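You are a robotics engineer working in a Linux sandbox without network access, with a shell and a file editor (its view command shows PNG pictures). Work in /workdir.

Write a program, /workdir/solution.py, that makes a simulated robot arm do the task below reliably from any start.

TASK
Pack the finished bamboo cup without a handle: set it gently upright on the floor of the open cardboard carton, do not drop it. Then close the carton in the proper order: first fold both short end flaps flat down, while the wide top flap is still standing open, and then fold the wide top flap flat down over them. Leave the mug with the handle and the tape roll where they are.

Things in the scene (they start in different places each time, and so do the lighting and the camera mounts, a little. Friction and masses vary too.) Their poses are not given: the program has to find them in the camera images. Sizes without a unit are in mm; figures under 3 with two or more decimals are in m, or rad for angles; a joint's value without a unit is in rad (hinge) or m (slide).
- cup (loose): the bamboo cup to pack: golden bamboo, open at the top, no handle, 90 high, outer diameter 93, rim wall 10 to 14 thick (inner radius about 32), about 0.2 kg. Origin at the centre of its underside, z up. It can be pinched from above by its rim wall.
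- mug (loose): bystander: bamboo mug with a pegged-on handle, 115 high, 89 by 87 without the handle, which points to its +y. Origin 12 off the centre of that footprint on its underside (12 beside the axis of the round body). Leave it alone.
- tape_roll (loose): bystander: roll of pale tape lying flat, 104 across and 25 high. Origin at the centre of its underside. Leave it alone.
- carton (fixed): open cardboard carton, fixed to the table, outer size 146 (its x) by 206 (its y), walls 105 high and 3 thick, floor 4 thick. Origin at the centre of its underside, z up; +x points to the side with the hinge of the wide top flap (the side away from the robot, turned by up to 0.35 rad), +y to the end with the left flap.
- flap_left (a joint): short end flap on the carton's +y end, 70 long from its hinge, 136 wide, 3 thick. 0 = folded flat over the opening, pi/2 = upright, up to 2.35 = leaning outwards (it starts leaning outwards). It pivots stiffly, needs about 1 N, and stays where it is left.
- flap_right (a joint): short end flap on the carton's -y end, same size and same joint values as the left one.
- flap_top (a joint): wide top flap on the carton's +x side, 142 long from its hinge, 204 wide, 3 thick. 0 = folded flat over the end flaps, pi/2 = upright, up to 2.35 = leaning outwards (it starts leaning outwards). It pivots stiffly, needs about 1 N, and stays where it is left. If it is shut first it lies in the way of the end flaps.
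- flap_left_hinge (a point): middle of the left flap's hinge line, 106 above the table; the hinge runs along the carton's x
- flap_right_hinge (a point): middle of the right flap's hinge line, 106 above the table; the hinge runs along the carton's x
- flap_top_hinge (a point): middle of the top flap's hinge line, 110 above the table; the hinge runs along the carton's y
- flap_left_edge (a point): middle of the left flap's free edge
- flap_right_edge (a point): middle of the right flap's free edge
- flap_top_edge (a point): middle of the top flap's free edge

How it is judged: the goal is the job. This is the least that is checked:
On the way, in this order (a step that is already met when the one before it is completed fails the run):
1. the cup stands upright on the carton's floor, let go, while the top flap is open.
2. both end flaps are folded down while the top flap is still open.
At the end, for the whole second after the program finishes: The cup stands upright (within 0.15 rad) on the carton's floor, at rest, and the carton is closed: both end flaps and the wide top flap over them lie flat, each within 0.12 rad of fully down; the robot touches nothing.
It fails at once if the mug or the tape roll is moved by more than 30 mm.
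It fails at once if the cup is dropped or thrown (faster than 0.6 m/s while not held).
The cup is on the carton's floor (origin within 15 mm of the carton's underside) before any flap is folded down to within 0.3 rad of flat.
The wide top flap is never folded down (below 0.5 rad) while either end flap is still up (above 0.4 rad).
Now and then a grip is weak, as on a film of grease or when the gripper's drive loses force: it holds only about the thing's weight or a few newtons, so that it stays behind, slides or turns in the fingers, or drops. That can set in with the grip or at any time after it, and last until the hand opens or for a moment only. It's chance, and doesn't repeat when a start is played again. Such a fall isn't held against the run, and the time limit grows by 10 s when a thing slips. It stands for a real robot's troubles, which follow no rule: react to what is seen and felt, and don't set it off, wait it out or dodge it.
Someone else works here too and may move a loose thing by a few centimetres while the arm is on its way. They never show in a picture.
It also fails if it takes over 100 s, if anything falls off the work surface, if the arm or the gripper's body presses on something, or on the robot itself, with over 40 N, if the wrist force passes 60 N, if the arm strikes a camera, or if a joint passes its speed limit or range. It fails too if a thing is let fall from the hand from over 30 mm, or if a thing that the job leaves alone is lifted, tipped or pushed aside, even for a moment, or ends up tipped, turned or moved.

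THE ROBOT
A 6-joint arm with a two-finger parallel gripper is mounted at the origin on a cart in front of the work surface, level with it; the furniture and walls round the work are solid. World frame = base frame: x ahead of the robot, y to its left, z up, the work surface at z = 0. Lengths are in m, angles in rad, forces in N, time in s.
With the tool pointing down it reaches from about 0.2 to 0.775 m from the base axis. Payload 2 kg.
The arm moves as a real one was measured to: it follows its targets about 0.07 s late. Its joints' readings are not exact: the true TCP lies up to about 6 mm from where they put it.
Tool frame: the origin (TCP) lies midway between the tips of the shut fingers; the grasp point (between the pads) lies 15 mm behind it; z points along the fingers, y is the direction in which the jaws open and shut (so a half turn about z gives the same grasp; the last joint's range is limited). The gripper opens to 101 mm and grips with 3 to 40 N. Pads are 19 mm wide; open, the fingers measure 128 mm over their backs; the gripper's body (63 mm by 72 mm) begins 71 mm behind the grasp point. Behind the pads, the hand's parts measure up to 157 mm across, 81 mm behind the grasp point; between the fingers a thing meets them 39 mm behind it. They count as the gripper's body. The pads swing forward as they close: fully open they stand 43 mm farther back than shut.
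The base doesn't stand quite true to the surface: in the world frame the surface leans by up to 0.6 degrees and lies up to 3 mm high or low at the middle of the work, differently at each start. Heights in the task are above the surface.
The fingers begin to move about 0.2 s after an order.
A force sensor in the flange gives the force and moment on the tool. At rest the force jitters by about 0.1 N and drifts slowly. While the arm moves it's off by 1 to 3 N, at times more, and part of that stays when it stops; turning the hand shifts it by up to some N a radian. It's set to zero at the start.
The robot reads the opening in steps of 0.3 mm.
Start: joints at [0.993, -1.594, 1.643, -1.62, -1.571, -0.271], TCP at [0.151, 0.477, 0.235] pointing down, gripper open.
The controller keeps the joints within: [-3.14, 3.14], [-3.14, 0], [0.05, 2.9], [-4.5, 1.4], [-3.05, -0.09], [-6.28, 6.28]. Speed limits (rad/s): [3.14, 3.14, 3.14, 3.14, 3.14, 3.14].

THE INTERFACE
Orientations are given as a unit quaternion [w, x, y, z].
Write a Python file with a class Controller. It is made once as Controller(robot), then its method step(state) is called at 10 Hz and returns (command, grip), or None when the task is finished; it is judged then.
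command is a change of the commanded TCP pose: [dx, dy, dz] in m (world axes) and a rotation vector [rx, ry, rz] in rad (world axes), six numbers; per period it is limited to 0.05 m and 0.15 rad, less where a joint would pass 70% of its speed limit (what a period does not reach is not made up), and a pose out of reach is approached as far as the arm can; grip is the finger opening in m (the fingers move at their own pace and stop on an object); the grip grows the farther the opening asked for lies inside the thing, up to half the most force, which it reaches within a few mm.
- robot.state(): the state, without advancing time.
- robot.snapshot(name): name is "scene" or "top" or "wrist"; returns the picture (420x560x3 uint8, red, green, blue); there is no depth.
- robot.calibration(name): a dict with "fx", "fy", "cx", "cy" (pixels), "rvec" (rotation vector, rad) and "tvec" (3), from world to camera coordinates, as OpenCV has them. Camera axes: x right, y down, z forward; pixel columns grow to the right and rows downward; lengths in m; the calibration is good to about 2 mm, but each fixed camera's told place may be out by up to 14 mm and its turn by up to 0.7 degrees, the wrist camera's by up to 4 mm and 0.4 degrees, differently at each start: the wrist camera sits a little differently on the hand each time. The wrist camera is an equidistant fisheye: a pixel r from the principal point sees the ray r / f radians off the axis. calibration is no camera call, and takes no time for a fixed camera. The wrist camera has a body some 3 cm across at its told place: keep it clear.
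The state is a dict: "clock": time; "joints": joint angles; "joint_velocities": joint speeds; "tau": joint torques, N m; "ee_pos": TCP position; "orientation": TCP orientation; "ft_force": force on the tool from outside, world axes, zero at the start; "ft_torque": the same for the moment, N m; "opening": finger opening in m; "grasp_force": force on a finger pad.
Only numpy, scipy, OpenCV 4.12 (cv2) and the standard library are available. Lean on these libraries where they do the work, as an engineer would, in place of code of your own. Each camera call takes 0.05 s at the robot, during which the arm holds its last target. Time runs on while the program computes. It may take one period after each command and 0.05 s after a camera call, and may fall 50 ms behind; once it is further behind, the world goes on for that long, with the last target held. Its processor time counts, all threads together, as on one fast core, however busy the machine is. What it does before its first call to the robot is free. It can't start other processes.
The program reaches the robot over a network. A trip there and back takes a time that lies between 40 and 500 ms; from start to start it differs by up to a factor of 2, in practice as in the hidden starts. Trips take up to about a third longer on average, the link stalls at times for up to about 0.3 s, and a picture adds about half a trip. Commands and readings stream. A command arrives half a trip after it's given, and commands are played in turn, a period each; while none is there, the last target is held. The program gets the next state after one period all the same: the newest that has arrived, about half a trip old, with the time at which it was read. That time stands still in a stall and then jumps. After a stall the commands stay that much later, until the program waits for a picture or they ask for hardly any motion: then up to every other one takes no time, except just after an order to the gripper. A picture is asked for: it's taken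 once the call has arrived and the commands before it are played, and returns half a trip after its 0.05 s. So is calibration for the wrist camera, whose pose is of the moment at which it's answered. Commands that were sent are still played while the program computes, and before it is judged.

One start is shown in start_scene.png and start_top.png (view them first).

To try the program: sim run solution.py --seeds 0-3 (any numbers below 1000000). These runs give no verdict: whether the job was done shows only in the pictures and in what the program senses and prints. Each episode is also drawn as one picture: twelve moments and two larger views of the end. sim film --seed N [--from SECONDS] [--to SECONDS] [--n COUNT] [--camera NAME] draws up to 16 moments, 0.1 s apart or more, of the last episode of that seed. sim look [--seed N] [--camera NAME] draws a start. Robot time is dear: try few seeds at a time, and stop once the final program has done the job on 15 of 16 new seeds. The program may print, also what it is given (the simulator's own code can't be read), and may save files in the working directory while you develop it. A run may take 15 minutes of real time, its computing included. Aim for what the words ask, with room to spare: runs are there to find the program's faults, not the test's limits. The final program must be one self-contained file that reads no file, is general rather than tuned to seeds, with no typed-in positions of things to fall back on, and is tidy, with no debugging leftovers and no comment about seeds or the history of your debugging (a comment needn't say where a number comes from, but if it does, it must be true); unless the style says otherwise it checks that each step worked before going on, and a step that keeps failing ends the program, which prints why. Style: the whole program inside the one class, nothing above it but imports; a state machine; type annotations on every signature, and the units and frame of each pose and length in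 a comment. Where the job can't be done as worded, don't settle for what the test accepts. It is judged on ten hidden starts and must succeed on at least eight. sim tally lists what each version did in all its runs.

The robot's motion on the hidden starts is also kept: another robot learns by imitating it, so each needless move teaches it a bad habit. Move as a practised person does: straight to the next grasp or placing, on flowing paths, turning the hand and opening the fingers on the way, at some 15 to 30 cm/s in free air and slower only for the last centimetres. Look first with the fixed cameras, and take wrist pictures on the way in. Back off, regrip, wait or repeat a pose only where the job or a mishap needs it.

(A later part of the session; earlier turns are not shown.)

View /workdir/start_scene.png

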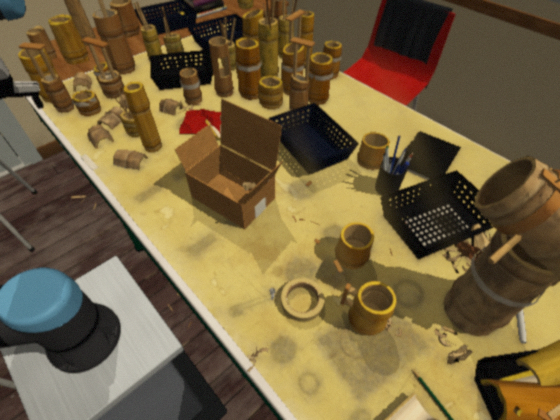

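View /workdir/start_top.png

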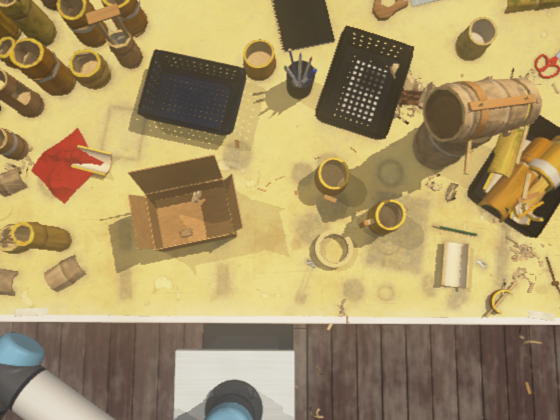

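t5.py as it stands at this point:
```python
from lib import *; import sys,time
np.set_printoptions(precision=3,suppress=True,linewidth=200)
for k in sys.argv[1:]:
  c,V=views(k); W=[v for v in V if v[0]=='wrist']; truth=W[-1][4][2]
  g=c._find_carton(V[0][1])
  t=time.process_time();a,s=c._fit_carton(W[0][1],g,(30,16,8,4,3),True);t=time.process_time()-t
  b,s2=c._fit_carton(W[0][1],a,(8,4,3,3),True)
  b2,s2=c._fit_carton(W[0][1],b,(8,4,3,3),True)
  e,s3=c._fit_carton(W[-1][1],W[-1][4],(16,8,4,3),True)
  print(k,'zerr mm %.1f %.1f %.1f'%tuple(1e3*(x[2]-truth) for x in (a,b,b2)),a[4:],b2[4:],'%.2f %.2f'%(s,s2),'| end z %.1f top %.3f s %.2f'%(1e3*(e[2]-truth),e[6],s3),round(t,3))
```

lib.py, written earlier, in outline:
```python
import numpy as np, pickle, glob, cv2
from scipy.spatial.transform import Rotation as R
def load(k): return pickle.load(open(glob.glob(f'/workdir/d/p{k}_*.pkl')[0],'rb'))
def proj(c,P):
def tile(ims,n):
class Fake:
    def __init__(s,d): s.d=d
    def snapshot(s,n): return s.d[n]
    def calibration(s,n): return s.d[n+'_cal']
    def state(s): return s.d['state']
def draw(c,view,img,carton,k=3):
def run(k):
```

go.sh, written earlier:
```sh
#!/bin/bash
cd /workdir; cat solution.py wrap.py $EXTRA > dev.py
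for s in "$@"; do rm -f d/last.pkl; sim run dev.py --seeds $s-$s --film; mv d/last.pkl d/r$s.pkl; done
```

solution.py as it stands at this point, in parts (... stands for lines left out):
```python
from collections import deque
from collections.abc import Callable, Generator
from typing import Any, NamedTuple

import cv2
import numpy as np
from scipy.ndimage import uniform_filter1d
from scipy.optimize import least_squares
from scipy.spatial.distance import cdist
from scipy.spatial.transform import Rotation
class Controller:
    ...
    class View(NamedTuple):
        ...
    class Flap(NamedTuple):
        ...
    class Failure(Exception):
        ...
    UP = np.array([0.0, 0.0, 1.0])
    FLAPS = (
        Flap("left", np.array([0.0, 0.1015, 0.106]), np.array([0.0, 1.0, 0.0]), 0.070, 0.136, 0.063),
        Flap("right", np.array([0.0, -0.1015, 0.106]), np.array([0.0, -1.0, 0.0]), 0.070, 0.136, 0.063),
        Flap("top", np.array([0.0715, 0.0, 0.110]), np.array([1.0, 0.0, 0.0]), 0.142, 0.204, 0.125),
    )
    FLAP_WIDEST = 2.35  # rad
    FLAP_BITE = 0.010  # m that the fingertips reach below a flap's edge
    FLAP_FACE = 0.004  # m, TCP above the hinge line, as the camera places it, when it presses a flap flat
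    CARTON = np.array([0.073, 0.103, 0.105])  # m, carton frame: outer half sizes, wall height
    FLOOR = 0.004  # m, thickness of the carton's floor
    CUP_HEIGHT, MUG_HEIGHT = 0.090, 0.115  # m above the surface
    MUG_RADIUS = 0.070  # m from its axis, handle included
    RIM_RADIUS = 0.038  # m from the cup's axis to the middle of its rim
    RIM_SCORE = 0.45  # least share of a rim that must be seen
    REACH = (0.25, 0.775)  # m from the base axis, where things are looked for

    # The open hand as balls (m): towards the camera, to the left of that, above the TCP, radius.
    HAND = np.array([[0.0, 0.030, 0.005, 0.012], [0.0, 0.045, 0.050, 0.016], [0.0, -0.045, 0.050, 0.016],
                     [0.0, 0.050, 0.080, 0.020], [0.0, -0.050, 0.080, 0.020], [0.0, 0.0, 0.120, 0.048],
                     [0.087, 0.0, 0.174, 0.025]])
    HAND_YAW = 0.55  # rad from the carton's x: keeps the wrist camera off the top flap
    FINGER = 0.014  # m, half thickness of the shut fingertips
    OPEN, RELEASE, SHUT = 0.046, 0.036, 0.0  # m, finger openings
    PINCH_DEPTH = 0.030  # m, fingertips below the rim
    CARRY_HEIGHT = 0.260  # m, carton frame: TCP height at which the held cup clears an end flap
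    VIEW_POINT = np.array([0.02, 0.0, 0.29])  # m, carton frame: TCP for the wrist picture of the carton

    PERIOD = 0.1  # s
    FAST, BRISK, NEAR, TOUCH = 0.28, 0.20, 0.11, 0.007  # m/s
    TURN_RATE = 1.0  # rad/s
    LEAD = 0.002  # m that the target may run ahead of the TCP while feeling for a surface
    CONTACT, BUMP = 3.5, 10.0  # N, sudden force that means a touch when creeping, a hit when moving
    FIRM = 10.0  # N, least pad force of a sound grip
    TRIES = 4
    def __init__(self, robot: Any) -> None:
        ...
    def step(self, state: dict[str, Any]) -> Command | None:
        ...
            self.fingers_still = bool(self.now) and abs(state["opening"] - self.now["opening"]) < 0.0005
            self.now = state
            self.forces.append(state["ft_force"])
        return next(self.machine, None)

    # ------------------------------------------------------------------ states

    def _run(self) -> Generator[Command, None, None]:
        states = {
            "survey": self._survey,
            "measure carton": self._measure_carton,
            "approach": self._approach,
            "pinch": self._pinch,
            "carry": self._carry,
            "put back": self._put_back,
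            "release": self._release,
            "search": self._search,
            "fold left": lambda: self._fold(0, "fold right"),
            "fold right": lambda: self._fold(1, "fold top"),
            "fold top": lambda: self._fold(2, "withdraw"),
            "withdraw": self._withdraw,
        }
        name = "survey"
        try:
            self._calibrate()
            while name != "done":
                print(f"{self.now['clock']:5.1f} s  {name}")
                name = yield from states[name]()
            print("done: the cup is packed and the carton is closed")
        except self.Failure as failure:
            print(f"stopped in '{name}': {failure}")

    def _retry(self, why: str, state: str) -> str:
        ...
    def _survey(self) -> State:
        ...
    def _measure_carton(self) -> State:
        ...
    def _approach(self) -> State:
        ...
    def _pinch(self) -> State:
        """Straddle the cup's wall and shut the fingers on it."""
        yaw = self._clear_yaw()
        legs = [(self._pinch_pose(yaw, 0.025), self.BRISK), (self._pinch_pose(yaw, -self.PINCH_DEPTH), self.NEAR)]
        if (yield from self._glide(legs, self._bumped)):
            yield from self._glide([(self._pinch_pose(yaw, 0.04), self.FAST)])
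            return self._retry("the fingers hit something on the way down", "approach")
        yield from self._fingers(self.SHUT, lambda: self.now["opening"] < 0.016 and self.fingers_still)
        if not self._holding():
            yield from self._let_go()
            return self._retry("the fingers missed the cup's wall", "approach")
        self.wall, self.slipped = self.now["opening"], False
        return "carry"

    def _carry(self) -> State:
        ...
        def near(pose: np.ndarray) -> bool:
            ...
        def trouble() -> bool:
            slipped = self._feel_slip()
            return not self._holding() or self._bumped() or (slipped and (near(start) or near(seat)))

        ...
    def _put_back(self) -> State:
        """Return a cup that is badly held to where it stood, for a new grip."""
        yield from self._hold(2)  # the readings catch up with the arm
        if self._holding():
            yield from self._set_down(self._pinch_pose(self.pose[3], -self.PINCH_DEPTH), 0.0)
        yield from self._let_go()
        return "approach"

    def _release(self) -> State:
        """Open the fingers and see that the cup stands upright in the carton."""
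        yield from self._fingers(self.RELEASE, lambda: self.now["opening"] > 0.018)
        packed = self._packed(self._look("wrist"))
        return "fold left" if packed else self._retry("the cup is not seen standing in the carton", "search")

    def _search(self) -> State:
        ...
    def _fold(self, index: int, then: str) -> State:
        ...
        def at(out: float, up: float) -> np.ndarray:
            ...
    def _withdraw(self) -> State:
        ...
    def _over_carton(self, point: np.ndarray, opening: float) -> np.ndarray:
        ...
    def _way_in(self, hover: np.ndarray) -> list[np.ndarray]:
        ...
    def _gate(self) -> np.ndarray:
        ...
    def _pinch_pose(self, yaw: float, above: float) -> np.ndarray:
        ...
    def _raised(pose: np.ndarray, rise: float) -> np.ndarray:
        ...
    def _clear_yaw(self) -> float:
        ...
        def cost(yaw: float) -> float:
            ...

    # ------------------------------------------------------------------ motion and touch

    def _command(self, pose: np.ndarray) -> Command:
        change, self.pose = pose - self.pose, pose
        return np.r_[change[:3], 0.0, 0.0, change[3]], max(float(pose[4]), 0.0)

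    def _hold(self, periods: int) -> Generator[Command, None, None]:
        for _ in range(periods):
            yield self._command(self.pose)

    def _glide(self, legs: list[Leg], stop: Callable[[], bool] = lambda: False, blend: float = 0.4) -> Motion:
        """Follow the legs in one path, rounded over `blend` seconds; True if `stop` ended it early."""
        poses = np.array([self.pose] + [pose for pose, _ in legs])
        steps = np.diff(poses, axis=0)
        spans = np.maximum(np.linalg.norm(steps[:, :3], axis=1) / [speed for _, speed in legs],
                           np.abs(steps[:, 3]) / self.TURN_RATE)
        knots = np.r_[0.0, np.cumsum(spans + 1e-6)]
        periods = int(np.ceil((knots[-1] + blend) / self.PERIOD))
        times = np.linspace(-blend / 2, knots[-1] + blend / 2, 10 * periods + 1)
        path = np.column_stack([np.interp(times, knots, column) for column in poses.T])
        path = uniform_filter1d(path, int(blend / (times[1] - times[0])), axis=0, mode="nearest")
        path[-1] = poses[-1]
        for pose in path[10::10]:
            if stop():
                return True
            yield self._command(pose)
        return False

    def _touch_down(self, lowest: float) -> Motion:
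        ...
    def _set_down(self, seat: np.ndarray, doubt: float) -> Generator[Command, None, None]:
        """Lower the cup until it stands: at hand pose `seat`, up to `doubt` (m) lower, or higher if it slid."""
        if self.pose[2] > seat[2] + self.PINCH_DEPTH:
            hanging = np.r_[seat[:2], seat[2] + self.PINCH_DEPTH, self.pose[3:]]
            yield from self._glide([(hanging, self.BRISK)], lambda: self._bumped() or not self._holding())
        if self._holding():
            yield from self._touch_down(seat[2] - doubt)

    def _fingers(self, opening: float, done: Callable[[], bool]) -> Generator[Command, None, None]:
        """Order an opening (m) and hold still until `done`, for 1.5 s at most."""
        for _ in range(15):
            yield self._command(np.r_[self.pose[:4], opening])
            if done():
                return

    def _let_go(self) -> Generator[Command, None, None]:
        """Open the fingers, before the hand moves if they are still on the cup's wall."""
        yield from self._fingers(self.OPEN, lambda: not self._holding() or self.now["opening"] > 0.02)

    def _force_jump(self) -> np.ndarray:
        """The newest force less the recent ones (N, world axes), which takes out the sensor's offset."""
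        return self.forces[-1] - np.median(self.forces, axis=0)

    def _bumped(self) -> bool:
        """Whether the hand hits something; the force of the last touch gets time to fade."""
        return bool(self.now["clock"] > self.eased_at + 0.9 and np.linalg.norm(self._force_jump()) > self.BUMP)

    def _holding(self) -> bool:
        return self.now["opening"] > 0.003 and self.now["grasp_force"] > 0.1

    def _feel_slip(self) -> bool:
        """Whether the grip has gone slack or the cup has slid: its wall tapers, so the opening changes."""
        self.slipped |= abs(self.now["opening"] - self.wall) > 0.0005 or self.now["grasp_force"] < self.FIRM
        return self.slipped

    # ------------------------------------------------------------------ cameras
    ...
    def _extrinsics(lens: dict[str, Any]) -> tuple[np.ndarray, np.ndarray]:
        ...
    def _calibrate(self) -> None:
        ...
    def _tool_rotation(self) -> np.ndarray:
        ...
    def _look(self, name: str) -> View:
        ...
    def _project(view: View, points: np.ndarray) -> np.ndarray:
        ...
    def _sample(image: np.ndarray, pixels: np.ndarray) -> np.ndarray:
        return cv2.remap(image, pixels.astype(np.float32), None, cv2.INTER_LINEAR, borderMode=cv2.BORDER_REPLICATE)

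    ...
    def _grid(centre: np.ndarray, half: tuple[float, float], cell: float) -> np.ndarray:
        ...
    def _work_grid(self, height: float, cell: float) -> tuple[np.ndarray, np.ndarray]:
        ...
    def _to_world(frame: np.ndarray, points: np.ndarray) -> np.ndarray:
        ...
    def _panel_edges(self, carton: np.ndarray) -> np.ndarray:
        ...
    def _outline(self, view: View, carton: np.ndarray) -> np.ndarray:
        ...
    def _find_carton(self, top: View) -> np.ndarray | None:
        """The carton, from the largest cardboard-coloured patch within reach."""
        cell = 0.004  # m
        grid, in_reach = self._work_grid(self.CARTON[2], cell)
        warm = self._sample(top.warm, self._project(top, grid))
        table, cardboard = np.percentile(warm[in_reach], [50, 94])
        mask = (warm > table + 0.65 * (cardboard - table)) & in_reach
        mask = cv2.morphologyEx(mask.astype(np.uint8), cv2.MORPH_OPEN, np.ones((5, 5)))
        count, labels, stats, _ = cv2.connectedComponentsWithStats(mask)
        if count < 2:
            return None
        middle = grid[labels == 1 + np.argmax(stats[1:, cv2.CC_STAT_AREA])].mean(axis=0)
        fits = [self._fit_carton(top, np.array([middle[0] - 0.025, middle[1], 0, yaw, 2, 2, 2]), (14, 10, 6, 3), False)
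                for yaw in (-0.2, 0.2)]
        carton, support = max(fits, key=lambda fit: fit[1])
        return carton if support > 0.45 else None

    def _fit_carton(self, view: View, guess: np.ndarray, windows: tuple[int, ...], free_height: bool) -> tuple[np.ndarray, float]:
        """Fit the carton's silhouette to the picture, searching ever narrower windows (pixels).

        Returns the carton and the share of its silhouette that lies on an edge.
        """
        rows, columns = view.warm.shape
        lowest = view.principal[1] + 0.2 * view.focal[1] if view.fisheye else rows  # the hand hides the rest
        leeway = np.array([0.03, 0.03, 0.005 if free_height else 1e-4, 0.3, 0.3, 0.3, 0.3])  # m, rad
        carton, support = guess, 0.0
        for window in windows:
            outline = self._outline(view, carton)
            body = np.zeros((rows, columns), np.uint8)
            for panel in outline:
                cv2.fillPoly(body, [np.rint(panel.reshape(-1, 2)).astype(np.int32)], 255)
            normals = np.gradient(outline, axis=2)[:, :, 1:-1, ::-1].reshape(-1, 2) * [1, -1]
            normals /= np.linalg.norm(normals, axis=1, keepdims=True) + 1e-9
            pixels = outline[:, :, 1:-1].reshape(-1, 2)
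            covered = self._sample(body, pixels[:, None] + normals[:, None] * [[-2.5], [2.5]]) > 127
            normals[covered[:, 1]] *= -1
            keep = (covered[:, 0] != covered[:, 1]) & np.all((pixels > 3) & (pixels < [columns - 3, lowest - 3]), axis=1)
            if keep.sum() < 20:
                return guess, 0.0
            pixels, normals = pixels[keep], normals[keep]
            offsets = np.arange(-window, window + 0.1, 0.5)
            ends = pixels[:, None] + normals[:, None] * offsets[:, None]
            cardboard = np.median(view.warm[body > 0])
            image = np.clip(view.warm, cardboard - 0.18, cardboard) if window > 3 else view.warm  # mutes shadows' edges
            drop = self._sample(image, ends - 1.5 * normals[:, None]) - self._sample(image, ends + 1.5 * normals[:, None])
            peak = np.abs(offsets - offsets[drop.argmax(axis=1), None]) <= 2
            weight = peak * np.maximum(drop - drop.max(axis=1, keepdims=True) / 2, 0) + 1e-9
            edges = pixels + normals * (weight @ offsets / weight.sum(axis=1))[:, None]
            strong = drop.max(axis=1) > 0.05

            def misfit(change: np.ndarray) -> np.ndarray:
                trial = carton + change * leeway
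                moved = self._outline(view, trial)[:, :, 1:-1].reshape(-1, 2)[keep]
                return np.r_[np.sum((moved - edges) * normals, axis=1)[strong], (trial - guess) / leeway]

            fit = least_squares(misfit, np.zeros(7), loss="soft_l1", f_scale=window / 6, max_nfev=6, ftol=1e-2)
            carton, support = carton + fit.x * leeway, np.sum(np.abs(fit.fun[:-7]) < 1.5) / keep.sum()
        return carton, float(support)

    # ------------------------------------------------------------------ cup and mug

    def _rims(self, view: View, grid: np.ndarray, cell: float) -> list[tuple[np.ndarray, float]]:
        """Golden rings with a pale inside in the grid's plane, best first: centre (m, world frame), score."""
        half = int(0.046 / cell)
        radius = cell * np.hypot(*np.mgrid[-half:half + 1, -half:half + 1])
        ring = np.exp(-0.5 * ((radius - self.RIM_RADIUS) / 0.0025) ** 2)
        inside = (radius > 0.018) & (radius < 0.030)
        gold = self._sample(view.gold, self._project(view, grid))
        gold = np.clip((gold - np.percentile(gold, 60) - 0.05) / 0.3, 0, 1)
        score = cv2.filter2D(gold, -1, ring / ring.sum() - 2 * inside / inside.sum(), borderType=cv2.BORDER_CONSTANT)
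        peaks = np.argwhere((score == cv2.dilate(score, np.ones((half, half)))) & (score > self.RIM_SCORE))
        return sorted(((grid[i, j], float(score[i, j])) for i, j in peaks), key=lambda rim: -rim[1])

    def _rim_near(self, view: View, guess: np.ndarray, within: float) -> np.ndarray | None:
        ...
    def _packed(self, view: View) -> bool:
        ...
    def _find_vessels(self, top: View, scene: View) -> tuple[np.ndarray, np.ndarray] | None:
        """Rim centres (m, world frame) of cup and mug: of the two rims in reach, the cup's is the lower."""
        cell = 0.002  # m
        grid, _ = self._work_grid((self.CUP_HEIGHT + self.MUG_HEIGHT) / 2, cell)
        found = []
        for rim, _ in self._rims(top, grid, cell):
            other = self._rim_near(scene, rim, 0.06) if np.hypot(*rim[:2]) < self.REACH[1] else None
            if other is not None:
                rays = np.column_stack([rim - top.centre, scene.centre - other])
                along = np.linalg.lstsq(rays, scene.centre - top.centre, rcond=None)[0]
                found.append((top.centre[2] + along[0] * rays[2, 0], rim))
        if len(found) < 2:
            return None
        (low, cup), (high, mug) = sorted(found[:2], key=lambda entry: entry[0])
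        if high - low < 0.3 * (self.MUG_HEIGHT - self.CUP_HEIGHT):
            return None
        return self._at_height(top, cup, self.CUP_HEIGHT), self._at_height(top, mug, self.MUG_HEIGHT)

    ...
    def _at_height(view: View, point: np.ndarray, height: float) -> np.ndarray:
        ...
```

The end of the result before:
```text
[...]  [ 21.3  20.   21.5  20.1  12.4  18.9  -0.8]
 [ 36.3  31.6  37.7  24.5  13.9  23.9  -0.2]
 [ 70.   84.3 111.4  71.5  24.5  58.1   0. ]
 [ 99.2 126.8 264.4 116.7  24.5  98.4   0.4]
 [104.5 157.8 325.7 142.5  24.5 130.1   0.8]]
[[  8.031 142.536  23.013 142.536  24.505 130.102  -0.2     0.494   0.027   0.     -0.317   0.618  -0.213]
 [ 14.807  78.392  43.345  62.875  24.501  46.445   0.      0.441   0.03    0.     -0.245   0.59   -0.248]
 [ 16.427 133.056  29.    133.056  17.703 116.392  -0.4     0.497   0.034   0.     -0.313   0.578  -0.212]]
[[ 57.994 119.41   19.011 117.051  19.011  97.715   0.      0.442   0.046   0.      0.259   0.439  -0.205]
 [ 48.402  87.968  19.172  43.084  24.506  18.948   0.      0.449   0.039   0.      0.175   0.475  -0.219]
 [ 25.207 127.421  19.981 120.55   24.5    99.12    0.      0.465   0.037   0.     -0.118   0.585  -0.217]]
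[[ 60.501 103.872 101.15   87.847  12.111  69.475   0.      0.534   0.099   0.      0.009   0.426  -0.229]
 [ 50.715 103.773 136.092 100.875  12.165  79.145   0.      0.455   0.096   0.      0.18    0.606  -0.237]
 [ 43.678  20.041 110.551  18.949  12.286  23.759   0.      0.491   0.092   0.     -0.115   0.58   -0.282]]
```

```bash
cd /workdir; python3 - <<'E'
s=open('solution.py').read()
def rep(a,b):
    global s
    assert s.count(a)==1,(a,s.count(a)); s=s.replace(a,b)
rep("from typing","from functools import partial\nfrom operator import itemgetter\nfrom typing")
for i,n in enumerate(("fold right","fold top","withdraw")): rep(f'lambda: self._fold({i}, "{n}")',f'partial(self._fold, {i}, "{n}")')
rep("HAND_YAW = 0.55","HAND_YAW = 0.6")
rep('self._fingers(self.SHUT, lambda: self.now["opening"] < 0.016 and self.fingers_still)','self._shut_fingers()')
rep('self._fingers(self.RELEASE, lambda: self.now["opening"] > 0.018)','self._open_fingers(self.RELEASE)')
s=s.replace("self._let_go()","self._open_fingers(self.OPEN)")
a=s.index("    def _fingers");b=s.index("    def _force_jump")
s=s[:a]+'''    def _shut_fingers(self) -> Action:
        """Shut the fingers and hold still until they have stopped, for 1.5 s at most."""
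        for _ in range(15):
            yield self._command(np.r_[self.pose[:4], self.SHUT])
            if self.now["opening"] < self.WALL_MOST and self.fingers_still:
                return

    def _open_fingers(self, opening: float) -> Action:
        """Order an opening (m) and hold still until the pads are off the cup, for 1.5 s at most."""
        for _ in range(15):
            yield self._command(np.r_[self.pose[:4], opening])
            if self.now["opening"] > self.WALL_MOST or self.now["opening"] < self.WALL_LEAST:
                return

'''+s[b:]
rep('self.now["opening"] > 0.003','self.now["opening"] > self.WALL_LEAST')
rep("    PINCH_DEPTH =","    WALL_LEAST, WALL_MOST = 0.003, 0.017  # m, openings between which the cup's wall may be held\n    PINCH_DEPTH =")
s=s.replace("-> Generator[Command, None, None]","-> Action")
rep("    Leg =","    Action = Generator[Command, None, None]\n    Leg =")
rep("stop: Callable[[], bool] = lambda: False,","stop: Callable[[], bool] | None = None,")
rep("if stop():","if stop is not None and stop():")
rep("lambda: self._bumped() or not self._holding())","self._bumped_or_lost)")
rep("return not self._holding() or self._bumped() or (","return self._bumped_or_lost() or (")
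rep("    def _feel_slip",'''    def _bumped_or_lost(self) -> bool:
        return self._bumped() or not self._holding()

    def _feel_slip''')
rep("key=lambda fit: fit[1]","key=itemgetter(1)");rep("key=lambda rim: -rim[1]","key=itemgetter(1), reverse=True");rep("key=lambda entry: entry[0]","key=itemgetter(0)")
rep('''    def _fit_carton(self, view: View, guess: np.ndarray, windows: tuple[int, ...], free_height: bool) -> tuple[np.ndarray, float]:''','''    def _fit_carton(self, view: View, guess: np.ndarray, windows: tuple[int, ...],
                    free_height: bool) -> tuple[np.ndarray, float]:''')
a=s.index("        rows, columns = view.warm.shape");b=s.index("    # ------------------------------------------------------------------ cup and mug")
s=s[:a]+'''        leeway = np.array([0.03, 0.03, 0.005 if free_height else 1e-4, 0.3, 0.3, 0.3, 0.3])  # m, then rad
        carton, support = guess, 0.0
        for window in windows:
            index, pixels, normals, body = self._silhouette(view, carton)
            if len(index) < 20:
                return guess, 0.0
            image = view.warm
            if window > 3:  # a wide search must not be drawn to the edges of shadows
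                cardboard = np.median(image[body > 0])
                image = np.clip(image, cardboard - 0.18, cardboard)
            edges, strong = self._edges_along(image, pixels, normals, window)

            def misfit(change: np.ndarray) -> np.ndarray:
                trial = carton + change * leeway
                moved = self._outline(view, trial)[:, :, 1:-1].reshape(-1, 2)[index]
                return np.r_[np.sum((moved - edges) * normals, axis=1)[strong], (trial - guess) / leeway]

            fit = least_squares(misfit, np.zeros(7), loss="soft_l1", f_scale=window / 6, max_nfev=6, ftol=1e-2)
            carton, support = carton + fit.x * leeway, np.sum(np.abs(fit.fun[:-7]) < 1.5) / len(index)
        return carton, float(support)

    def _silhouette(self, view: View, carton: np.ndarray) -> tuple[np.ndarray, np.ndarray, np.ndarray, np.ndarray]:
        """The outline's points on the silhouette: their indices, pixels and outward normals, and its mask."""
        rows, columns = view.warm.shape
        lowest = view.principal[1] + 0.2 * view.focal[1] if view.fisheye else rows  # the hand hides the rest
        outline = self._outline(view, carton)
        body = np.zeros((rows, columns), np.uint8)
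        for panel in outline:
            cv2.fillPoly(body, [np.rint(panel.reshape(-1, 2)).astype(np.int32)], 255)
        pixels = outline[:, :, 1:-1].reshape(-1, 2)
        normals = np.gradient(outline, axis=2)[:, :, 1:-1, ::-1].reshape(-1, 2) * [1, -1]
        normals /= np.linalg.norm(normals, axis=1, keepdims=True) + 1e-9
        covered = self._sample(body, pixels[:, None] + normals[:, None] * [[-2.5], [2.5]]) > 127
        normals[covered[:, 1]] *= -1
        in_sight = np.all((pixels > 3) & (pixels < [columns - 3, lowest - 3]), axis=1)
        index = np.flatnonzero((covered[:, 0] != covered[:, 1]) & in_sight)
        return index, pixels[index], normals[index], body

    def _edges_along(self, image: np.ndarray, pixels: np.ndarray, normals: np.ndarray,
                     window: int) -> tuple[np.ndarray, np.ndarray]:
        """Pixels where the image falls most steeply along each normal, and which of those are clear edges."""
        offsets = np.arange(-window, window + 0.1, 0.5)
        across = normals[:, None]
        probes = pixels[:, None] + across * offsets[:, None]
        drop = self._sample(image, probes - 1.5 * across) - self._sample(image, probes + 1.5 * across)
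        peak = np.abs(offsets - offsets[drop.argmax(axis=1), None]) <= 2
        weight = peak * np.maximum(drop - drop.max(axis=1, keepdims=True) / 2, 0) + 1e-9
        return pixels + normals * (weight @ offsets / weight.sum(axis=1))[:, None], drop.max(axis=1) > 0.05

'''+s[b:]
rep('''        fits = [self._fit_carton(top, np.array([middle[0] - 0.025, middle[1], 0, yaw, 2, 2, 2]), (14, 10, 6, 3), False)
                for yaw in (-0.2, 0.2)]
''','''        middle[0] -= 0.025  # m: the open top flap draws the patch away from the robot
        guesses = [np.r_[middle[:2], 0.0, yaw, 2.0, 2.0, 2.0] for yaw in (-0.2, 0.2)]
        fits = [self._fit_carton(top, guess, (14, 10, 6, 3), False) for guess in guesses]
''')
rep("        return cv2.remap(image, pixels.astype(np.float32), None, cv2.INTER_LINEAR, borderMode=cv2.BORDER_REPLICATE)","        return cv2.remap(image, pixels.astype(np.float32), None, cv2.INTER_LINEAR, None, cv2.BORDER_REPLICATE)")
rep('''        score = cv2.filter2D(gold, -1, ring / ring.sum() - 2 * inside / inside.sum(), borderType''','''        kernel = ring / ring.sum() - 2 * inside / inside.sum()
        score = cv2.filter2D(gold, -1, kernel, borderType''')
open('solution.py','w').write(s)
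E
awk 'length>120{print FILENAME": "FNR}' solution.py; grep -n lambda solution.py; sed -n 1,400p solution.py; python3 t5.py 4 5 9
```

```text
from collections import deque
from collections.abc import Callable, Generator
from functools import partial
from operator import itemgetter
from typing import Any, NamedTuple

import cv2
import numpy as np
from scipy.ndimage import uniform_filter1d
from scipy.optimize import least_squares
from scipy.spatial.distance import cdist
from scipy.spatial.transform import Rotation


class Controller:
    """Packs the bamboo cup into the carton and folds the three flaps shut.

    A state machine: each state is a generator that yields one command per period and
    returns the name of the next state. Lengths are in m, angles in rad, forces in N.

    A hand pose is [x, y, z, yaw, opening]: the TCP in the world frame, the heading of the
    tool's x axis (the wrist camera's side) and the finger opening. The tool points down.
    A carton is [x, y, z, yaw, left, right, top]: its origin and heading in the world frame,
    and the angles of its flaps.
    """

    Command = tuple[np.ndarray, float]  # pose change (m, rad, world axes), opening (m)
    State = Generator[Command, None, str]
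    Motion = Generator[Command, None, bool]
    Action = Generator[Command, None, None]
    Leg = tuple[np.ndarray, float]  # hand pose to pass, speed towards it (m/s)

    class View(NamedTuple):
        """A picture as two colour ratios that shadows hardly change, and its camera."""
        warm: np.ndarray  # log(red / green): high on cardboard
        gold: np.ndarray  # log(green / blue): high on bamboo rims
        rot: np.ndarray  # world axes to camera axes
        centre: np.ndarray  # m, world frame
        focal: np.ndarray  # pixels
        principal: np.ndarray  # pixels
        fisheye: bool

    class Flap(NamedTuple):
        """A flap's geometry in the carton frame."""
        name: str
        hinge: np.ndarray  # m, middle of the hinge line
        out: np.ndarray  # level unit vector, away from the opening
        length: float  # m, hinge to free edge
        width: float  # m
        press: float  # m from the hinge, where the fingertips press it home

    class Failure(Exception):
        """A step that cannot be completed; the message says why."""

    UP = np.array([0.0, 0.0, 1.0])
    FLAPS = (
        Flap("left", np.array([0.0, 0.1015, 0.106]), np.array([0.0, 1.0, 0.0]), 0.070, 0.136, 0.063),
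        Flap("right", np.array([0.0, -0.1015, 0.106]), np.array([0.0, -1.0, 0.0]), 0.070, 0.136, 0.063),
        Flap("top", np.array([0.0715, 0.0, 0.110]), np.array([1.0, 0.0, 0.0]), 0.142, 0.204, 0.125),
    )
    FLAP_WIDEST = 2.35  # rad
    FLAP_BITE = 0.010  # m that the fingertips reach below a flap's edge
    FLAP_FACE = 0.004  # m, TCP above the hinge line, as the camera places it, when it presses a flap flat
    CARTON = np.array([0.073, 0.103, 0.105])  # m, carton frame: outer half sizes, wall height
    FLOOR = 0.004  # m, thickness of the carton's floor
    CUP_HEIGHT, MUG_HEIGHT = 0.090, 0.115  # m above the surface
    MUG_RADIUS = 0.070  # m from its axis, handle included
    RIM_RADIUS = 0.038  # m from the cup's axis to the middle of its rim
    RIM_SCORE = 0.45  # least share of a rim that must be seen
    REACH = (0.25, 0.775)  # m from the base axis, where things are looked for

    # The open hand as balls (m): towards the camera, to the left of that, above the TCP, radius.
    HAND = np.array([[0.0, 0.030, 0.005, 0.012], [0.0, 0.045, 0.050, 0.016], [0.0, -0.045, 0.050, 0.016],
                     [0.0, 0.050, 0.080, 0.020], [0.0, -0.050, 0.080, 0.020], [0.0, 0.0, 0.120, 0.048],
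                     [0.087, 0.0, 0.174, 0.025]])
    HAND_YAW = 0.6  # rad from the carton's x: keeps the wrist camera off the top flap
    FINGER = 0.014  # m, half thickness of the shut fingertips
    OPEN, RELEASE, SHUT = 0.046, 0.036, 0.0  # m, finger openings
    WALL_LEAST, WALL_MOST = 0.003, 0.017  # m, openings between which the cup's wall may be held
    PINCH_DEPTH = 0.030  # m, fingertips below the rim
    CARRY_HEIGHT = 0.260  # m, carton frame: TCP height at which the held cup clears an end flap
    VIEW_POINT = np.array([0.02, 0.0, 0.29])  # m, carton frame: TCP for the wrist picture of the carton

    PERIOD = 0.1  # s
    FAST, BRISK, NEAR, TOUCH = 0.28, 0.20, 0.11, 0.007  # m/s
    TURN_RATE = 1.0  # rad/s
    LEAD = 0.002  # m that the target may run ahead of the TCP while feeling for a surface
    CONTACT, BUMP = 3.5, 10.0  # N, sudden force that means a touch when creeping, a hit when moving
    FIRM = 10.0  # N, least pad force of a sound grip
    TRIES = 4

    def __init__(self, robot: Any) -> None:
        cv2.setNumThreads(1)
        self.robot = robot
        self.now: dict[str, Any] = {}  # newest robot state
        self.forces: deque[np.ndarray] = deque(maxlen=7)  # N, world axes, newest last
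        self.fingers_still = False
        self.pose = np.zeros(5)  # commanded hand pose
        self.lens: dict[str, dict[str, Any]] = {}  # calibration of each camera
        self.mount = (np.eye(3), np.zeros(3))  # wrist camera in the tool frame: axes, place (m)
        self.carton = np.zeros(7)
        self.cup = np.zeros(3)  # m, world frame, centre of the rim
        self.mug = np.zeros(3)  # m, world frame, centre of the rim
        self.top_error = np.zeros(3)  # m, world axes, to add to what the top camera finds
        self.wall = 0.0  # m, finger opening as the cup was taken
        self.slipped = False
        self.height_felt = False  # the carton's height is known by touch
        self.eased_at = -1.0  # s, when the hand last eased off a surface
        self.failures: dict[str, int] = {}
        self.machine = self._run()

    def step(self, state: dict[str, Any]) -> Command | None:
        if not self.now or state["clock"] > self.now["clock"]:
            self.fingers_still = bool(self.now) and abs(state["opening"] - self.now["opening"]) < 0.0005
            self.now = state
            self.forces.append(state["ft_force"])
        return next(self.machine, None)

    # ------------------------------------------------------------------ states

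    def _run(self) -> Action:
        states = {
            "survey": self._survey,
            "measure carton": self._measure_carton,
            "approach": self._approach,
            "pinch": self._pinch,
            "carry": self._carry,
            "put back": self._put_back,
            "release": self._release,
            "search": self._search,
            "fold left": partial(self._fold, 0, "fold right"),
            "fold right": partial(self._fold, 1, "fold top"),
            "fold top": partial(self._fold, 2, "withdraw"),
            "withdraw": self._withdraw,
        }
        name = "survey"
        try:
            self._calibrate()
            while name != "done":
                print(f"{self.now['clock']:5.1f} s  {name}")
                name = yield from states[name]()
            print("done: the cup is packed and the carton is closed")
        except self.Failure as failure:
            print(f"stopped in '{name}': {failure}")

    def _retry(self, why: str, state: str) -> str:
        """Count a mishap and name the state that mends it; give up if it keeps coming."""
        self.failures[why] = self.failures.get(why, 0) + 1
        if self.failures[why] >= self.TRIES:
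            raise self.Failure(f"{why} ({self.TRIES} times)")
        print(f"         {why}")
        return state

    def _survey(self) -> State:
        """Find carton, cup and mug with the fixed cameras."""
        top, scene = self._look("top"), self._look("scene")
        carton, vessels = self._find_carton(top), self._find_vessels(top, scene)
        if carton is None or vessels is None:
            yield from self._hold(1)
            return self._retry("the fixed cameras do not show carton, cup and mug", "survey")
        self.carton, (self.cup, self.mug) = carton, vessels
        return "measure carton"

    def _measure_carton(self) -> State:
        """Pass over the carton on the way to the cup, and measure it with the wrist camera."""
        yield from self._glide([(self._over_carton(self.VIEW_POINT, self.OPEN), self.FAST)])
        view = self._look("wrist")
        carton, support = self._fit_carton(view, self.carton, (30, 16, 8, 4, 3), True)
        if support < 0.6:
            return self._retry("the carton's outline does not fit the wrist picture", "measure carton")
        self.top_error = carton[:3] - self.carton[:3]
        self.carton, self.cup, self.mug = carton, self.cup + self.top_error, self.mug + self.top_error
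        return "approach"

    def _approach(self) -> State:
        """Bring the open fingers just above the cup's wall, and see where the cup stands now."""
        hover = self._pinch_pose(self._clear_yaw(), 0.03)
        hover[:2] -= 0.012 * np.array([np.cos(hover[3]), np.sin(hover[3])])  # shows more of the rim
        yield from self._glide([(pose, self.FAST) for pose in (*self._way_in(hover), hover)])
        view = self._look("wrist")
        cup, mug = self._rim_near(view, self.cup, 0.07), self._rim_near(view, self.mug, 0.06)
        if cup is None:
            return self._retry("the cup is not under the hand", "search")
        moved = np.linalg.norm(cup - self.cup)
        self.cup, self.mug = cup, self.mug if mug is None else mug
        return "pinch" if moved < 0.05 else self._retry("the cup has been moved", "approach")

    def _pinch(self) -> State:
        """Straddle the cup's wall and shut the fingers on it."""
        yaw = self._clear_yaw()
        legs = [(self._pinch_pose(yaw, 0.025), self.BRISK), (self._pinch_pose(yaw, -self.PINCH_DEPTH), self.NEAR)]
        if (yield from self._glide(legs, self._bumped)):
            yield from self._glide([(self._pinch_pose(yaw, 0.04), self.FAST)])
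            return self._retry("the fingers hit something on the way down", "approach")
        yield from self._shut_fingers()
        if not self._holding():
            yield from self._open_fingers(self.OPEN)
            return self._retry("the fingers missed the cup's wall", "approach")
        self.wall, self.slipped = self.now["opening"], False
        return "carry"

    def _carry(self) -> State:
        """Lift the cup, take it in over the end flap and set it on the carton's floor."""
        start = self.pose.copy()
        side = self.RIM_RADIUS * np.array([-np.sin(self.HAND_YAW), np.cos(self.HAND_YAW), 0.0])
        above = self._over_carton(side + self.CARRY_HEIGHT * self.UP, self.SHUT)
        seat = self._over_carton(side + (self.FLOOR + self.CUP_HEIGHT - self.PINCH_DEPTH) * self.UP, self.SHUT)
        lift = self._raised(start, above[2] - start[2])
        gate = self._over_carton(side + self._gate() + self.CARRY_HEIGHT * self.UP, self.SHUT)

        def near(pose: np.ndarray) -> bool:
            return bool(np.linalg.norm(self.pose[:2] - pose[:2]) < 0.003)

        def trouble() -> bool:
            slipped = self._feel_slip()
            return self._bumped_or_lost() or (slipped and (near(start) or near(seat)))

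        legs = [(lift, self.FAST), (gate, self.FAST), (above, self.FAST), (self._raised(seat, 0.006), self.BRISK)]
        stopped = yield from self._glide(legs, trouble, blend=0.6)
        if stopped and near(start):
            return self._retry("the cup slips as it is lifted", "put back")
        if not self._holding():
            return self._retry("the cup slipped out of the fingers", "search")
        if stopped and self._bumped() and self.now["ee_pos"][2] > seat[2] + self.PINCH_DEPTH:
            yield from self._glide([(self._raised(self.pose, above[2] - self.pose[2]), self.BRISK),
                                    (lift, self.FAST)])
            return self._retry("the cup hit something on the way", "put back")
        yield from self._set_down(seat, 0.010)
        return "release"

    def _put_back(self) -> State:
        """Return a cup that is badly held to where it stood, for a new grip."""
        yield from self._hold(2)  # the readings catch up with the arm
        if self._holding():
            yield from self._set_down(self._pinch_pose(self.pose[3], -self.PINCH_DEPTH), 0.0)
        yield from self._open_fingers(self.OPEN)
        return "approach"

    def _release(self) -> State:
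        """Open the fingers and see that the cup stands upright in the carton."""
        yield from self._open_fingers(self.RELEASE)
        packed = self._packed(self._look("wrist"))
        return "fold left" if packed else self._retry("the cup is not seen standing in the carton", "search")

    def _search(self) -> State:
        """Look for a lost cup: first in the carton, then on the table."""
        viewpoint = self._over_carton(self.VIEW_POINT, self.OPEN)
        rise = self._raised(self.pose, viewpoint[2] - self.pose[2])
        yield from self._glide([(rise, self.FAST), (viewpoint, self.FAST)])
        view = self._look("wrist")
        carton, support = self._fit_carton(view, self.carton, (30, 16, 8, 4, 3), False)
        if support > 0.6:
            self.carton[4:] = carton[4:]
        if self._packed(view):
            return "fold left"
        yield from self._glide([(self._over_carton(self.VIEW_POINT + [-0.05, 0.2, 0.0], self.OPEN), self.FAST)])
        vessels = self._find_vessels(self._look("top"), self._look("scene"))
        if vessels is None:
            raise self.Failure("the cup stands upright neither in the carton nor on the table")
        self.cup, self.mug = (rim + self.top_error for rim in vessels)
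        return "approach"

    def _fold(self, index: int, then: str) -> State:
        """Reach behind a flap, sweep it over with the shut fingertips and press it home."""
        flap = self.FLAPS[index]
        why = f"the {flap.name} flap is not felt lying flat"

        def at(out: float, up: float) -> np.ndarray:
            """Hand pose `out` (m) outside and `up` (m) above the middle of the hinge."""
            return self._over_carton(flap.hinge + out * flap.out + up * self.UP, self.SHUT)

        # The fingertips rise with the flap's edge, which would otherwise jam under the knuckles.
        angle = np.clip(self.carton[4 + index], np.pi / 2, self.FLAP_WIDEST)
        rising = [(self.FINGER - flap.length * np.cos(a), flap.length * np.sin(a) - self.FLAP_BITE)
                  for a in np.linspace(angle, np.pi / 2, 4)]
        radius = flap.length - self.FLAP_BITE
        falling = [(self.FINGER - radius * np.cos(a), radius * np.sin(a)) for a in np.linspace(1.3, 0.5, 4)]
        over, behind = flap.length + 0.022, rising[0][0] + 0.024
        flat = at(-flap.press, self.FLAP_FACE)
        rise = max(at(0.0, 0.025)[2] - self.pose[2], 0.0)  # m, out of the cup before the fingers shut
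        legs = [(pose, self.FAST) for pose in (self._raised(self.pose, rise), at(-0.035, over), at(behind, over))]
        legs += [(at(*point), self.BRISK) for point in [(behind, rising[0][1] - 0.018), *rising, *falling]]
        legs.append((self._raised(flat, 0.002 if self.height_felt else 0.005), self.BRISK))
        yield from self._glide(legs, self._bumped)
        touched = yield from self._touch_down(flat[2] - 0.008)
        if not touched or np.linalg.norm(self.pose[:3] - flat[:3]) > (0.005 if self.height_felt else 0.010):
            self.carton[4 + index] = self.FLAP_WIDEST
            return self._retry(why, f"fold {flap.name}")
        self.carton[2] += self.pose[2] - flat[2]
        self.carton[4 + index], self.height_felt = 0.0, True
        return then

    def _withdraw(self) -> State:
        """Lift clear and see that the carton is closed."""
        yield from self._glide([(self._over_carton(np.array([-0.04, 0.0, 0.22]), self.SHUT), self.FAST)])
        carton, support = self._fit_carton(self._look("wrist"), self.carton, (16, 8, 4, 3), True)
        if support < 0.5 or carton[6] > 0.12:
            self.carton[6] = self.FLAP_WIDEST
            return self._retry("the carton is not seen closed", "fold top")
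        return "done"

    # ------------------------------------------------------------------ poses

    def _over_carton(self, point: np.ndarray, opening: float) -> np.ndarray:
        """Hand pose with the TCP at a point (m) of the carton frame."""
        return np.r_[self._to_world(self.carton, point), self.carton[3] + self.HAND_YAW, opening]

    def _way_in(self, hover: np.ndarray) -> list[np.ndarray]:
        """Hand poses to pass towards `hover`: level until clear of the flaps, then down over the mug."""
        distance = np.linalg.norm(hover[:2] - self.pose[:2])
        if distance < 0.1:
            return [self._raised(self.pose, max(hover[2] - self.pose[2], 0.0))]
        line = np.linspace(self.pose, hover, 30)
        edges = self._panel_edges(self.carton).reshape(-1, 3)
        by_carton = cdist(line[:, :2], edges[:, :2]).min(axis=1) < 0.08
        last = max(np.flatnonzero(by_carton), default=0)
        clear, low = line[last].copy(), line[max(last, 29 - int(29 * 0.035 / distance))].copy()
        clear[2], low[2] = self.pose[2] - 0.01, hover[2] + 0.04
        return [clear, low]

    def _gate(self) -> np.ndarray:
        """Point (m, carton frame) before the end flap that the cup passes, so as to miss the top flap."""
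        x, y, _ = Rotation.from_euler("z", -self.carton[3]).apply(self.cup - self.carton[:3])
        return np.array([min(x * 0.19 / max(abs(y), 0.19), 0.0), np.copysign(0.19, y), 0.0])

    def _pinch_pose(self, yaw: float, above: float) -> np.ndarray:
        """Open hand astride the cup's wall, with the TCP `above` (m) over the rim."""
        offset = [-self.RIM_RADIUS * np.sin(yaw), self.RIM_RADIUS * np.cos(yaw), above]
        return np.r_[self.cup + offset, yaw, self.OPEN]

    @staticmethod
    def _raised(pose: np.ndarray, rise: float) -> np.ndarray:
        """A hand pose moved up by `rise` (m)."""
        return pose + [0.0, 0.0, rise, 0.0, 0.0]

    def _clear_yaw(self) -> float:
        """The heading nearest to the present one at which the hand comes down clear of mug and carton."""
        edges = self._panel_edges(self.carton).reshape(-1, 3)
        things = np.vstack([np.c_[edges, np.zeros(len(edges))], np.r_[self.mug, self.MUG_RADIUS]])  # m: place, radius

        def cost(yaw: float) -> float:
            balls = self._to_world(self._pinch_pose(yaw, -self.PINCH_DEPTH), self.HAND[:, :3])
            apart = balls[:, None] - things[:, :3]
            apart[..., 2] = np.maximum(apart[..., 2], 0.0)
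            gap = np.min(np.linalg.norm(apart, axis=2) - self.HAND[:, 3:] - things[:, 3])
            return abs(yaw - self.pose[3]) + 150 * max(0.018 - gap, 0.0)

        return min(self.pose[3] + np.linspace(-3.0, 3.0, 31), key=cost)

    # ------------------------------------------------------------------ motion and touch

    def _command(self, pose: np.ndarray) -> Command:
        change, self.pose = pose - self.pose, pose
        return np.r_[change[:3], 0.0, 0.0, change[3]], max(float(pose[4]), 0.0)

    def _hold(self, periods: int) -> Action:
        for _ in range(periods):
            yield self._command(self.pose)

    def _glide(self, legs: list[Leg], stop: Callable[[], bool] | None = None, blend: float = 0.4) -> Motion:
        """Follow the legs in one path, rounded over `blend` seconds; True if `stop` ended it early."""
        poses = np.array([self.pose] + [pose for pose, _ in legs])
        steps = np.diff(poses, axis=0)
        spans = np.maximum(np.linalg.norm(steps[:, :3], axis=1) / [speed for _, speed in legs],
                           np.abs(steps[:, 3]) / self.TURN_RATE)
        knots = np.r_[0.0, np.cumsum(spans + 1e-6)]
        periods = int(np.ceil((knots[-1] + blend) / self.PERIOD))
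        times = np.linspace(-blend / 2, knots[-1] + blend / 2, 10 * periods + 1)
        path = np.column_stack([np.interp(times, knots, column) for column in poses.T])
        path = uniform_filter1d(path, int(blend / (times[1] - times[0])), axis=0, mode="nearest")
        path[-1] = poses[-1]
        for pose in path[10::10]:
            if stop is not None and stop():
                return True
            yield self._command(pose)
        return False

    def _touch_down(self, lowest: float) -> Motion:
        """Creep down to a surface and ease off it; False if none is met above `lowest` (m, world z)."""
        deadline = self.now["clock"] + 12.0
        while self._force_jump()[2] < self.CONTACT and not self._bumped():
            height = self.now["ee_pos"][2]
            if height < lowest + 0.0005 or self.now["clock"] > deadline:
                return False
            target = max(self.pose[2] - self.TOUCH * self.PERIOD, height - self.LEAD, lowest)
            yield self._command(self._raised(self.pose, min(target - self.pose[2], 0.0)))
        self.eased_at = self.now["clock"]
        yield self._command(np.r_[self.now["ee_pos"] + 0.0004 * self.UP, self.pose[3:]])
        return True

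    def _set_down(self, seat: np.ndarray, doubt: float) -> Action:
        """Lower the cup until it stands: at hand pose `seat`, up to `doubt` (m) lower, or higher if it slid."""
        if self.pose[2] > seat[2] + self.PINCH_DEPTH:
            hanging = np.r_[seat[:2], seat[2] + self.PINCH_DEPTH, self.pose[3:]]
            yield from self._glide([(hanging, self.BRISK)], self._bumped_or_lost)
        if self._holding():
            yield from self._touch_down(seat[2] - doubt)

    def _shut_fingers(self) -> Action:
        """Shut the fingers and hold still until they have stopped, for 1.5 s at most."""
4 zerr mm -3.6 -3.7 -3.7 [2.3   1.917 1.915] [2.302 1.917 1.915] 0.87 0.88 | end z 6.3 top -0.012 s 0.96 0.058
5 zerr mm -2.7 -3.0 -3.0 [2.062 2.195 1.756] [2.068 2.196 1.756] 0.87 0.89 | end z 7.9 top -0.011 s 0.93 0.032
9 zerr mm 2.1 2.2 2.2 [2.165 1.968 1.942] [2.166 1.966 1.942] 0.93 0.94 | end z 10.3 top -0.006 s 0.95 0.062
```

```bash
cd /workdir; python3 - <<'E'
s=open('solution.py').read()
def rep(a,b):
    global s
    assert s.count(a)==1,(a,s.count(a)); s=s.replace(a,b)
a=s.index("        if stopped and self._bumped() and");b=s.index('        return "release"')
s=s[:a]+'''        yield from self._set_down(seat, 0.010)
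        if self._holding() and self.pose[2] > seat[2] + self.PINCH_DEPTH:
            yield from self._glide([(self._raised(self.pose, above[2] - self.pose[2]), self.BRISK),
                                    (gate, self.FAST), (lift, self.FAST)])
            return self._retry("the cup hit something on the way", "put back")
'''+s[b:]
rep('''        if self.pose[2] > seat[2] + self.PINCH_DEPTH:
            hanging = np.r_[seat[:2], seat[2] + self.PINCH_DEPTH, self.pose[3:]]
''','''        hanging = np.r_[seat[:2], seat[2] + self.SLIDE_MOST, self.pose[3:]]
        if self.pose[2] > hanging[2]:
''')
rep("    CARRY_HEIGHT =","    SLIDE_MOST = 0.024  # m that the cup can slide down in the fingers and still be held\n    CARRY_HEIGHT =")
rep("if support < 0.6:","if support < 0.55:");rep("if support > 0.6:","if support > 0.55:")
rep("        self.carton = np.zeros(7)\n","        self.carton = np.zeros(7)  # as measured last\n")
open('solution.py','w').write(s)
E
for s in $(seq 100 139); do f=$(sim look --seed $s --camera scene | awk '{print $2}'); mv $f looks/s$s.png; done
python3 - <<'E'
from lib import *
from solution import Controller
o=[]
for k in range(100,140):
    d=load(0); d['scene']=cv2.imread(f'looks/s{k}.png')[...,::-1].copy()
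    c=Controller(Fake(d));c.lens={n:d[n+'_cal'] for n in('top','scene','wrist')};c.RIM_SCORE=.3
    v=c._look('scene');g,_=c._work_grid(.1025,.002)
    r=c._rims(v,g,.002)[:2]
    o.append((k,[round(max([s for _,s in c._rims(v,c._grid(p,(.106,.106),.001),.001) if np.linalg.norm(_-p)<.02],default=0),2) for p,_ in r]))
print(o)
E
cat > f7.py <<'E'
_Dev = Controller
class Controller(_Dev):
    fake = False; once = True
    def _fold(s, i, then):
        if i == 2 and s.once:
            s.once = False; s.fake = True; z = s.carton[2]; s.FLAP_FACE += .024
            r = yield from super()._fold(i, then)
            s.fake = False; s.FLAP_FACE -= .024; s.carton[2] = z
            return r
        return (yield from super()._fold(i, then))
    def _touch_down(s, lo):
        if s.fake: return True
        return (yield from super()._touch_down(lo))
E
EXTRA=f7.py ./go.sh 15
```

```text
[(100, [0.9, 0.7]), (101, [0.87, 0.46]), (102, [0.79, 0.62]), (103, [0.87, 0.42]), (104, [0.83, 0.65]), (105, [0.91, 0.63]), (106, [0.9, 0.81]), (107, [0.94, 0.68]), (108, [0.87, 0.7]), (109, [0.86, 0.47]), (110, [0.83, 0.76]), (111, [0.92, 0.71]), (112, [0.83, 0.66]), (113, [0.8, 0.6]), (114, [0.9, 0.81]), (115, [0.78, 0.31]), (116, [0.92, 0.64]), (117, [0.69, 0.33]), (118, [0.89, 0.66]), (119, [0.74]), (120, [0.78, 0.54]), (121, [0.87, 0.6]), (122, [0.92, 0.68]), (123, [0.84, 0.6]), (124, [0.91, 0.76]), (125, [0.82, 0.5]), (126, [0.87, 0.74]), (127, [0.73, 0.55]), (128, [0.84, 0.67]), (129, [0.89, 0.8]), (130, [0.72, 0.41]), (131, [0.88, 0.38]), (132, [0.88, 0.74]), (133, [0.85, 0.64]), (134, [0.9, 0.89]), (135, [0.87, 0.7]), (136, [0.86, 0.75]), (137, [0.83, 0.39]), (138, [0.77, 0.6]), (139, [0.74, 0.4])]
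seed 15: ran (25.55 s, 0.39 s of it while the program computed)
  peaks (forces smoothed over 0.04 s; joint_speed as a share of its limit): {'wrist_N': 17.25, 'joint_speed': 0.26}
  printed:
      0.0 s  survey
      0.0 s  measure carton
               fit [ 0.504  0.099 -0.002 -0.358  2.102  2.308  1.835] [ 0.001 -0.008 -0.002 -0.047  0.005  0.051 -0.008] 0.88
      3.4 s  approach
               rims [([-2.0, 0.0], 0.73)]
               rims []
      5.5 s  pinch
      7.3 s  carry
               touch True creep mm 3.8 in 1.0 s
     12.1 s  release
               rims [([-1.0, 2.0], 0.67)]
     12.9 s  fold left
               touch True creep mm 6.5 in 1.4 s
     16.8 s  fold right
               touch True creep mm 2.8 in 0.9 s
     20.3 s  fold top
     23.3 s  withdraw
               fit [ 0.504  0.1    0.018 -0.357  0.     0.     0.017] [-0.     0.001  0.023  0.001  0.     0.     0.017] 0.66
    done: the cup is packed and the carton is closed
seed 15 drawn, picture: /workdir/pics/film_33_15.png
1 run
```

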